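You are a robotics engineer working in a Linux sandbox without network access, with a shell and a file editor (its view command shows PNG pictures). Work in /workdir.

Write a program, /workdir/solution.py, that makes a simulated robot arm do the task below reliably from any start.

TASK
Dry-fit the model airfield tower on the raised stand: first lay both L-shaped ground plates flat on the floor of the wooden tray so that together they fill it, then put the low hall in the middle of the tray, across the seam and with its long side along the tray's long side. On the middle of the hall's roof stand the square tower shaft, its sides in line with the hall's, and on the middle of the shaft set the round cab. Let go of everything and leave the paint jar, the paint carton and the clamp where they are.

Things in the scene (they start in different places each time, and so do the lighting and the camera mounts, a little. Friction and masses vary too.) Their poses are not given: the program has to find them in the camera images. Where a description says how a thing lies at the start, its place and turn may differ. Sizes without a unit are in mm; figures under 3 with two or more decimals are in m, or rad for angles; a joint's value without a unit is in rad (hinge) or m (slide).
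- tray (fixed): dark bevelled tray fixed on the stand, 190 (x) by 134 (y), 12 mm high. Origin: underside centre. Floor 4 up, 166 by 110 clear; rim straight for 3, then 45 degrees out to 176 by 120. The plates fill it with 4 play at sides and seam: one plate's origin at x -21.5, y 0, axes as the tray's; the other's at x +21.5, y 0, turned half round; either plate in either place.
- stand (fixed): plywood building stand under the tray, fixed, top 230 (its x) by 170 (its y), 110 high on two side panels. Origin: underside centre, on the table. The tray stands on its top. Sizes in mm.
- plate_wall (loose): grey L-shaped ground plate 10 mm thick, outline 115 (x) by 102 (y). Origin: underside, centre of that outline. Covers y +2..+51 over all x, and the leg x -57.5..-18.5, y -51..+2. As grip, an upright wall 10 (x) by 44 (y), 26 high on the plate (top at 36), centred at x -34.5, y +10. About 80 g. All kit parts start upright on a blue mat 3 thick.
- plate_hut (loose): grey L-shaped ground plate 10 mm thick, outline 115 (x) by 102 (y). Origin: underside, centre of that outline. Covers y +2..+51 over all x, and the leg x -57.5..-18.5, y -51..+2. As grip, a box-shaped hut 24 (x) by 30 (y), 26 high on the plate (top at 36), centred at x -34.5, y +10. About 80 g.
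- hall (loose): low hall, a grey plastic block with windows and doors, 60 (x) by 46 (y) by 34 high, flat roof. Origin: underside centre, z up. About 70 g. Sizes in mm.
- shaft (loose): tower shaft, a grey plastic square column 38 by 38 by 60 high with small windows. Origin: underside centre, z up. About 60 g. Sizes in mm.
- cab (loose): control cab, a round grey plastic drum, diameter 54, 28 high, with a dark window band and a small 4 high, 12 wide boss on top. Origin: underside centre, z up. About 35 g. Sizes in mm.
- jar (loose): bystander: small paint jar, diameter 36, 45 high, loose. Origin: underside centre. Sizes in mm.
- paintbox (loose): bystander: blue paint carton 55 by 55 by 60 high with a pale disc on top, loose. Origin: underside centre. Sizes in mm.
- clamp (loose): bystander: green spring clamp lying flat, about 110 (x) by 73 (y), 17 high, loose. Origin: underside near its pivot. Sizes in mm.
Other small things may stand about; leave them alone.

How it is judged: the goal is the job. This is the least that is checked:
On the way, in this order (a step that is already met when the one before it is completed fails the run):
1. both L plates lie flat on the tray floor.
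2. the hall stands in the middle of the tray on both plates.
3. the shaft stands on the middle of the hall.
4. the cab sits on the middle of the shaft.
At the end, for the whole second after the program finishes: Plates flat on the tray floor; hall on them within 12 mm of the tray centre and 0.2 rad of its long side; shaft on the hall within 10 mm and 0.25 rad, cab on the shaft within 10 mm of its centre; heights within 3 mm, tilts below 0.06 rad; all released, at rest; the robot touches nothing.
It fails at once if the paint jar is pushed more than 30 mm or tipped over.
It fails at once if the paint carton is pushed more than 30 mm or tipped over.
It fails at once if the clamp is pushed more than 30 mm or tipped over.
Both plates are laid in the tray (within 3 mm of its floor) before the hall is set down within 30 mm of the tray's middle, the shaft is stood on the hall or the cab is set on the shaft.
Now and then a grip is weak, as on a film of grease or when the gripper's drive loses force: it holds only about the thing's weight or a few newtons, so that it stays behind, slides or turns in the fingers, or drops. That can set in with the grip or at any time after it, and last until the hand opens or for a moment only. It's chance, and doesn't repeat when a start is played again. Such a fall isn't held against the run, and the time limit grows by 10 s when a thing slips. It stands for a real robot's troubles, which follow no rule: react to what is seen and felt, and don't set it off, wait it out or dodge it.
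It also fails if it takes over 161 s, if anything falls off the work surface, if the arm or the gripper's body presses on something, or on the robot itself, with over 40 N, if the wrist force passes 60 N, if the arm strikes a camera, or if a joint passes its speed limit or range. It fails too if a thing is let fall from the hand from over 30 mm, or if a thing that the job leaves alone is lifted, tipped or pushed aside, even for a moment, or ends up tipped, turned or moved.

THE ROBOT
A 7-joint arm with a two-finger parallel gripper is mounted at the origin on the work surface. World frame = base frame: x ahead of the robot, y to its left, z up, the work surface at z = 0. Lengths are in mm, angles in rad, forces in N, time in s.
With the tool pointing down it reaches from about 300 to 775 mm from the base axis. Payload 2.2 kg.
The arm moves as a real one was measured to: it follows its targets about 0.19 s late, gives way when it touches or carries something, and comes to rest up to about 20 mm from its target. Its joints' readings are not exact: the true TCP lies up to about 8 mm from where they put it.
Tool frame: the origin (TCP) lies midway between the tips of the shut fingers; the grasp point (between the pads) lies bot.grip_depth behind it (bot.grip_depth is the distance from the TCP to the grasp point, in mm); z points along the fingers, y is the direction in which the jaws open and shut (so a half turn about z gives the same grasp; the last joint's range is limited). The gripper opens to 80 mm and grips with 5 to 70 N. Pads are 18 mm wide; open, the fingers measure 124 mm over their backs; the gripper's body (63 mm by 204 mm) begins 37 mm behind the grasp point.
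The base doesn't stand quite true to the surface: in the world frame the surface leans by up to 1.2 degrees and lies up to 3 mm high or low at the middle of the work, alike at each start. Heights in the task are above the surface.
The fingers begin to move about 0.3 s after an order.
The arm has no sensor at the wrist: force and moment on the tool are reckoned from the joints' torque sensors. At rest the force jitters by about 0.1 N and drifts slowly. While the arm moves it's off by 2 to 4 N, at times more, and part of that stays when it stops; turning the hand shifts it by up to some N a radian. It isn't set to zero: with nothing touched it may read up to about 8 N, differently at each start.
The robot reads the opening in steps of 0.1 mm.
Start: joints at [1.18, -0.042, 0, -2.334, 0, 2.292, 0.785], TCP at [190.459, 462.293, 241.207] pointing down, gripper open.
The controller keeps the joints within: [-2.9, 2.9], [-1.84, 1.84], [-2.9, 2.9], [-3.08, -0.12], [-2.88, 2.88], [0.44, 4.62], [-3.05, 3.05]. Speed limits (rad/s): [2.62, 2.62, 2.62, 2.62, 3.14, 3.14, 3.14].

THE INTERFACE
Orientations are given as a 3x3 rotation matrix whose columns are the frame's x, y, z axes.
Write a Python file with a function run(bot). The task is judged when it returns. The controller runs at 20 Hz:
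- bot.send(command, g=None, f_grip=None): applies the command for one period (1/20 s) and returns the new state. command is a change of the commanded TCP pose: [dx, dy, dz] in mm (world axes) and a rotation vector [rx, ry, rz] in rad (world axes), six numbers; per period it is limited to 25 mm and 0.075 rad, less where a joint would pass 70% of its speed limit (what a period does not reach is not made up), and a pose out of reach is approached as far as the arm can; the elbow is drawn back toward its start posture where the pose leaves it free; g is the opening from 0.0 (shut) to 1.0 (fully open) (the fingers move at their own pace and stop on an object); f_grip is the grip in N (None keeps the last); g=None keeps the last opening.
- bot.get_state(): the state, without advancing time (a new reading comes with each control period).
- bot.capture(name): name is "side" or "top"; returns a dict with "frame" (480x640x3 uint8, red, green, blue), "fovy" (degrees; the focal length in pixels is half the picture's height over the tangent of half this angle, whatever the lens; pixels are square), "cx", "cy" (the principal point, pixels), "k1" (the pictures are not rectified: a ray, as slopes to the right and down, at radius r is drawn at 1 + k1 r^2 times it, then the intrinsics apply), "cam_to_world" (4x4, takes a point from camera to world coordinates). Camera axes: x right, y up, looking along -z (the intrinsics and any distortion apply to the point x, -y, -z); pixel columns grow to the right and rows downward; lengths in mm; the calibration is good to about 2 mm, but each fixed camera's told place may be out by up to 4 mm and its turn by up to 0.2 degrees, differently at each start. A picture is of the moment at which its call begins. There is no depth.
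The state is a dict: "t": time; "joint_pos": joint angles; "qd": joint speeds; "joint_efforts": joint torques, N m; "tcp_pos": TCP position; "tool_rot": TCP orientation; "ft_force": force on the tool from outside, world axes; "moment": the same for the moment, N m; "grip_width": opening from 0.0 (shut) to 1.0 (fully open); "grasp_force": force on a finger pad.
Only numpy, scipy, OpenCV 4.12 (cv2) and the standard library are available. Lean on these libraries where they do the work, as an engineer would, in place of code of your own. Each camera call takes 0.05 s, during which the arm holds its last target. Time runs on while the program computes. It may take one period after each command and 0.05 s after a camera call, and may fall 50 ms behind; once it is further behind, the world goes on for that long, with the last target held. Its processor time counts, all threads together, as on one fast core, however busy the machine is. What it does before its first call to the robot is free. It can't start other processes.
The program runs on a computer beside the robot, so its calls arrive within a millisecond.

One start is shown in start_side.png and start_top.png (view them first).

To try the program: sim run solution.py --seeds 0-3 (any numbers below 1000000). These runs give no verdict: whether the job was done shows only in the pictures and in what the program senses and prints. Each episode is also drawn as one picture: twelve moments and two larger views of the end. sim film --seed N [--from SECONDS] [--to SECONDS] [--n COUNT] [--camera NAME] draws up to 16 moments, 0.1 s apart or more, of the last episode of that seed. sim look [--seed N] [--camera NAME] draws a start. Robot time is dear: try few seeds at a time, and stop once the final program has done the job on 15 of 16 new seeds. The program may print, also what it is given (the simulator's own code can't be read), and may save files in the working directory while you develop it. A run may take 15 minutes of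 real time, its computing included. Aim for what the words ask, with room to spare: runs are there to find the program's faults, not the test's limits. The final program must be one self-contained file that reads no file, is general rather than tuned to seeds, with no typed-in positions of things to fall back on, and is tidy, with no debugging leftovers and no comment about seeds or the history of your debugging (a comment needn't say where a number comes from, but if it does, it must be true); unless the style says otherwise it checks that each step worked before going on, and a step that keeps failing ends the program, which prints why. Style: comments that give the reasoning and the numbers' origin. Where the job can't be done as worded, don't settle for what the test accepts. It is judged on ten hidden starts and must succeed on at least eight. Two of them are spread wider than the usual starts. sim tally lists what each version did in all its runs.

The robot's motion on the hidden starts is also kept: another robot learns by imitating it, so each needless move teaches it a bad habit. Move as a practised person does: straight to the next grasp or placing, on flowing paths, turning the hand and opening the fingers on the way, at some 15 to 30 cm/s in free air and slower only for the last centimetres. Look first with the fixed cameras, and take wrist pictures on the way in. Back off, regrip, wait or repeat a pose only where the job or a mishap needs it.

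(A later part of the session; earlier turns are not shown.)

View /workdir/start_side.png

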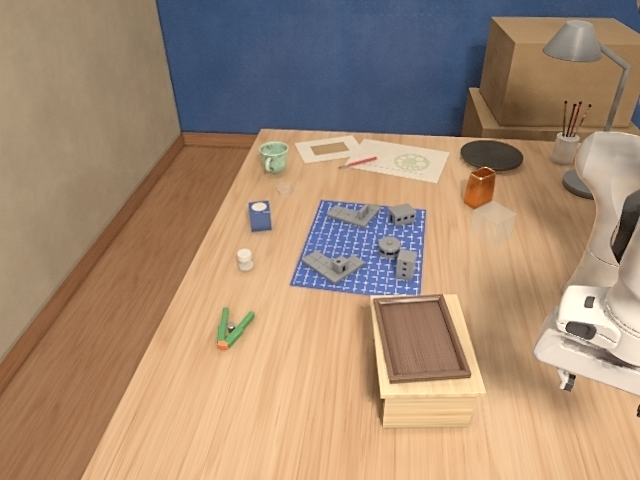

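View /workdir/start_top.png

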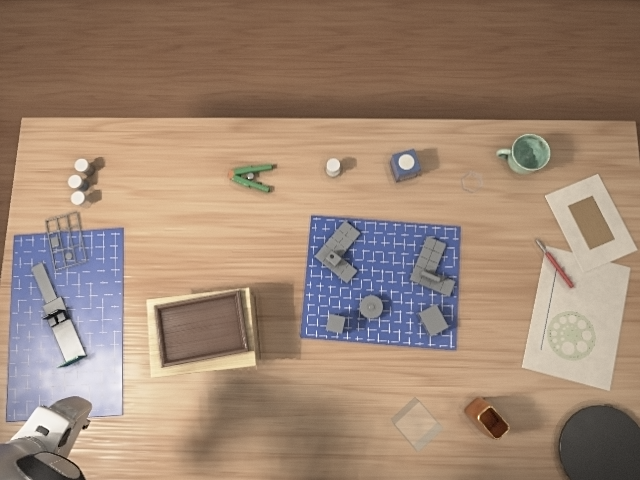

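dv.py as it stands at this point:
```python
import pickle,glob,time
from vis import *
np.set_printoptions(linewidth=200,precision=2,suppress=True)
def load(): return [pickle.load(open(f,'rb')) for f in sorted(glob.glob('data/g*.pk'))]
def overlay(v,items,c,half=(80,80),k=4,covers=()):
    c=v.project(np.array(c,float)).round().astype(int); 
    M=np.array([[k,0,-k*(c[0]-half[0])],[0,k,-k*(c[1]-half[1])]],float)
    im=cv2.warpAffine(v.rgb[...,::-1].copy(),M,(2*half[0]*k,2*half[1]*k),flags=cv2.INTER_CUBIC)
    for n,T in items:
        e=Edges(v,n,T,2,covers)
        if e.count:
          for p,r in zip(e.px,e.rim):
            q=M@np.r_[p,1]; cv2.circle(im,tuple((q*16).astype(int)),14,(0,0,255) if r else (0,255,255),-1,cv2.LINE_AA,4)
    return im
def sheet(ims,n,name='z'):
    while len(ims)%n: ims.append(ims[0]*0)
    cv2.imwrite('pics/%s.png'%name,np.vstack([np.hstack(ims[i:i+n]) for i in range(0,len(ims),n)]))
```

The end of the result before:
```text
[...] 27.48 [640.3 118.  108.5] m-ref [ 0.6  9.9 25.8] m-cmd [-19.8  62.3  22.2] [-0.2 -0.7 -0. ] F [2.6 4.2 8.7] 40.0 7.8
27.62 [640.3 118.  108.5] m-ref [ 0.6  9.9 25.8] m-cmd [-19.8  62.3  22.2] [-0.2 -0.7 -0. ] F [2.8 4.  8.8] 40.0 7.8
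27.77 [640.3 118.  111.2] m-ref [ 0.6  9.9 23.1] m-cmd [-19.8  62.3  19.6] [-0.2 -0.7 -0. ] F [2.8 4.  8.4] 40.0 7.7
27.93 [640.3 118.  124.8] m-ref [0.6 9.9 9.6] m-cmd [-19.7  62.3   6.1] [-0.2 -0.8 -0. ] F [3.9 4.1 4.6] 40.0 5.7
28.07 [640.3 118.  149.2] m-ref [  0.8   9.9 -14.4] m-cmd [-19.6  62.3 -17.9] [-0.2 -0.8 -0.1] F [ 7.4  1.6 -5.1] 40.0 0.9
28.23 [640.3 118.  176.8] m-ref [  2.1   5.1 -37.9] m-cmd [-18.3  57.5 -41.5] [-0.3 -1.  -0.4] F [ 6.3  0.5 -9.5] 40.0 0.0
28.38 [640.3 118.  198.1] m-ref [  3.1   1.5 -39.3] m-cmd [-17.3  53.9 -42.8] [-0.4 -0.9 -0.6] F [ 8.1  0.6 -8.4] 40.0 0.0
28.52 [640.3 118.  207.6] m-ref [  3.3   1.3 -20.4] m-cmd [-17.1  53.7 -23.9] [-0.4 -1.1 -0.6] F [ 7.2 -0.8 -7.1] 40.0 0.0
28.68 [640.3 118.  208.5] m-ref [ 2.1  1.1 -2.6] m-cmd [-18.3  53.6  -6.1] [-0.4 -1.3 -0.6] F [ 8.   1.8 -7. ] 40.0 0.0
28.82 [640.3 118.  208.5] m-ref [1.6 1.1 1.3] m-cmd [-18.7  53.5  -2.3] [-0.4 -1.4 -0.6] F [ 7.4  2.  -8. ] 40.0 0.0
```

View /workdir/pics/film_13_0.png

```bash
cd /workdir; cat > p2.py <<'E'
from dv import *
import sys
d=pickle.load(open(sys.argv[1],'rb'))
ims=[]
for tag,s,a,b in d['shots']:
    if tag in('high','low','shut'): continue
    m=inv(TABLE)@frame(s['tool_rot'],s['tcp_pos'])
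    for sh in (a,b):
        v=View(sh); im=overlay(v,[],m[:3,3],(60,55),4); c=v.project(m[:3,3]).round()
        w=s['grip_width']*40
        for p in ([0,w,0],[0,-w,0],[0,0,0]):
            q=(v.project(apply(m,p))-c+[60,55])*4; cv2.circle(im,tuple(q.astype(int)),3,(0,0,255),-1)
        cv2.putText(im,tag,(5,20),0,.7,(0,255,0),2); ims.append(im)
sheet(ims,4)
Q=np.array([l['joint_pos'] for l in d['log']]);V=np.array([l['qd'] for l in d['log']])
for i in range(0,70,4): print(Q[i],V[i])
E
python3 p2.py data/e1_637.pk
```

View /workdir/pics/z.png

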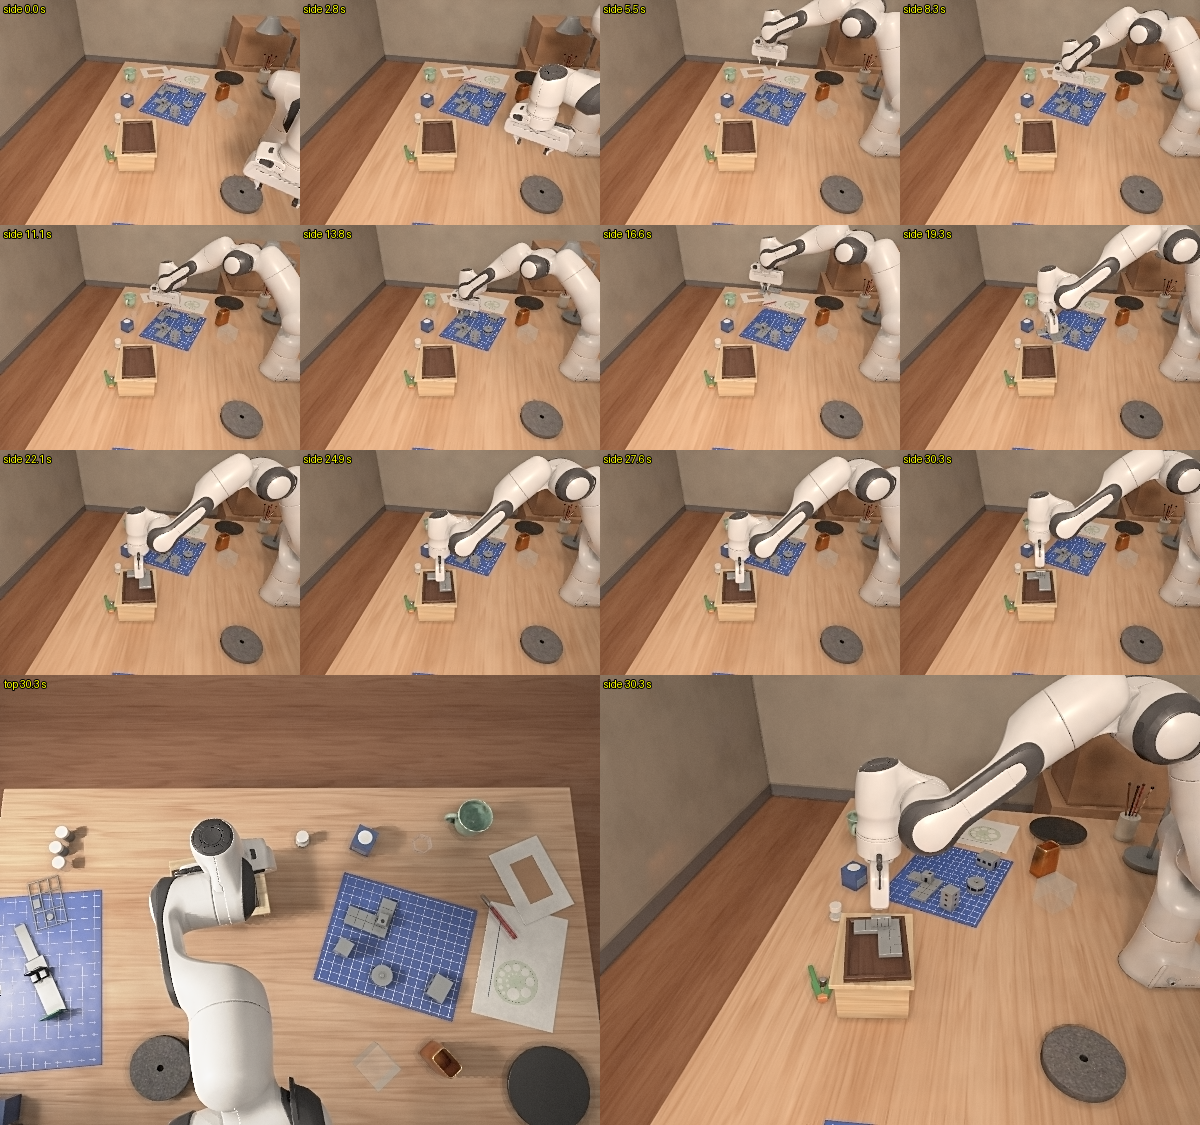

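```text
[ 1.18 -0.03  0.   -2.33 -0.    2.29  0.79] [ 0. -0.  0. -0.  0.  0. -0.]
[ 1.18 -0.03  0.   -2.33  0.    2.29  0.79] [-0. -0.  0.  0.  0. -0.  0.]
[ 1.18 -0.03 -0.   -2.33  0.    2.29  0.78] [-0.02  0.   -0.05 -0.03 -0.   -0.   -0.07]
[ 1.16 -0.05 -0.02 -2.36  0.    2.29  0.75] [-0.13 -0.15 -0.15 -0.23  0.    0.   -0.29]
[ 1.13 -0.1  -0.06 -2.43  0.    2.29  0.67] [-0.26 -0.4  -0.28 -0.45 -0.    0.   -0.54]
[ 1.06 -0.2  -0.14 -2.53 -0.03  2.29  0.54] [-0.45 -0.56 -0.45 -0.55 -0.26  0.   -0.74]
[ 0.94 -0.31 -0.24 -2.63 -0.1   2.29  0.36] [-0.69 -0.53 -0.62 -0.44 -0.43  0.   -1.01]
[ 0.8  -0.39 -0.37 -2.69 -0.18  2.29  0.15] [-0.75 -0.26 -0.65 -0.13 -0.38 -0.   -1.16]
[ 0.66 -0.41 -0.5  -2.69 -0.24  2.29 -0.09] [-0.6   0.04 -0.64  0.14 -0.15  0.   -1.23]
[ 0.56 -0.37 -0.63 -2.62 -0.24  2.29 -0.35] [-0.37  0.45 -0.65  0.55  0.13 -0.   -1.3 ]
[ 0.5  -0.23 -0.75 -2.48 -0.13  2.29 -0.64] [-0.34  0.96 -0.48  0.88  0.93 -0.   -1.6 ]
[ 0.39  0.   -0.79 -2.28  0.08  2.29 -0.95] [-0.7   1.23  0.04  1.08  0.98 -0.12 -1.33]
[ 0.23  0.23 -0.74 -2.06  0.22  2.23 -1.14] [-0.84  0.99  0.4   1.07  0.48 -0.35 -0.65]
[ 0.08  0.39 -0.66 -1.87  0.28  2.17 -1.23] [-0.66  0.63  0.38  0.8   0.14 -0.27 -0.25]
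[-0.03  0.48 -0.59 -1.75  0.29  2.13 -1.25] [-0.42  0.29  0.29  0.45  0.   -0.14 -0.06]
[-0.1   0.51 -0.54 -1.69  0.29  2.11 -1.26] [-0.23  0.05  0.23  0.15  0.   -0.04  0.  ]
[-0.13  0.51 -0.5  -1.67  0.28  2.11 -1.26] [-0.17  0.    0.19  0.05 -0.09  0.    0.  ]
[-0.17  0.51 -0.46 -1.67  0.26  2.11 -1.26] [-0.16  0.    0.18  0.03 -0.1  -0.   -0.  ]
```

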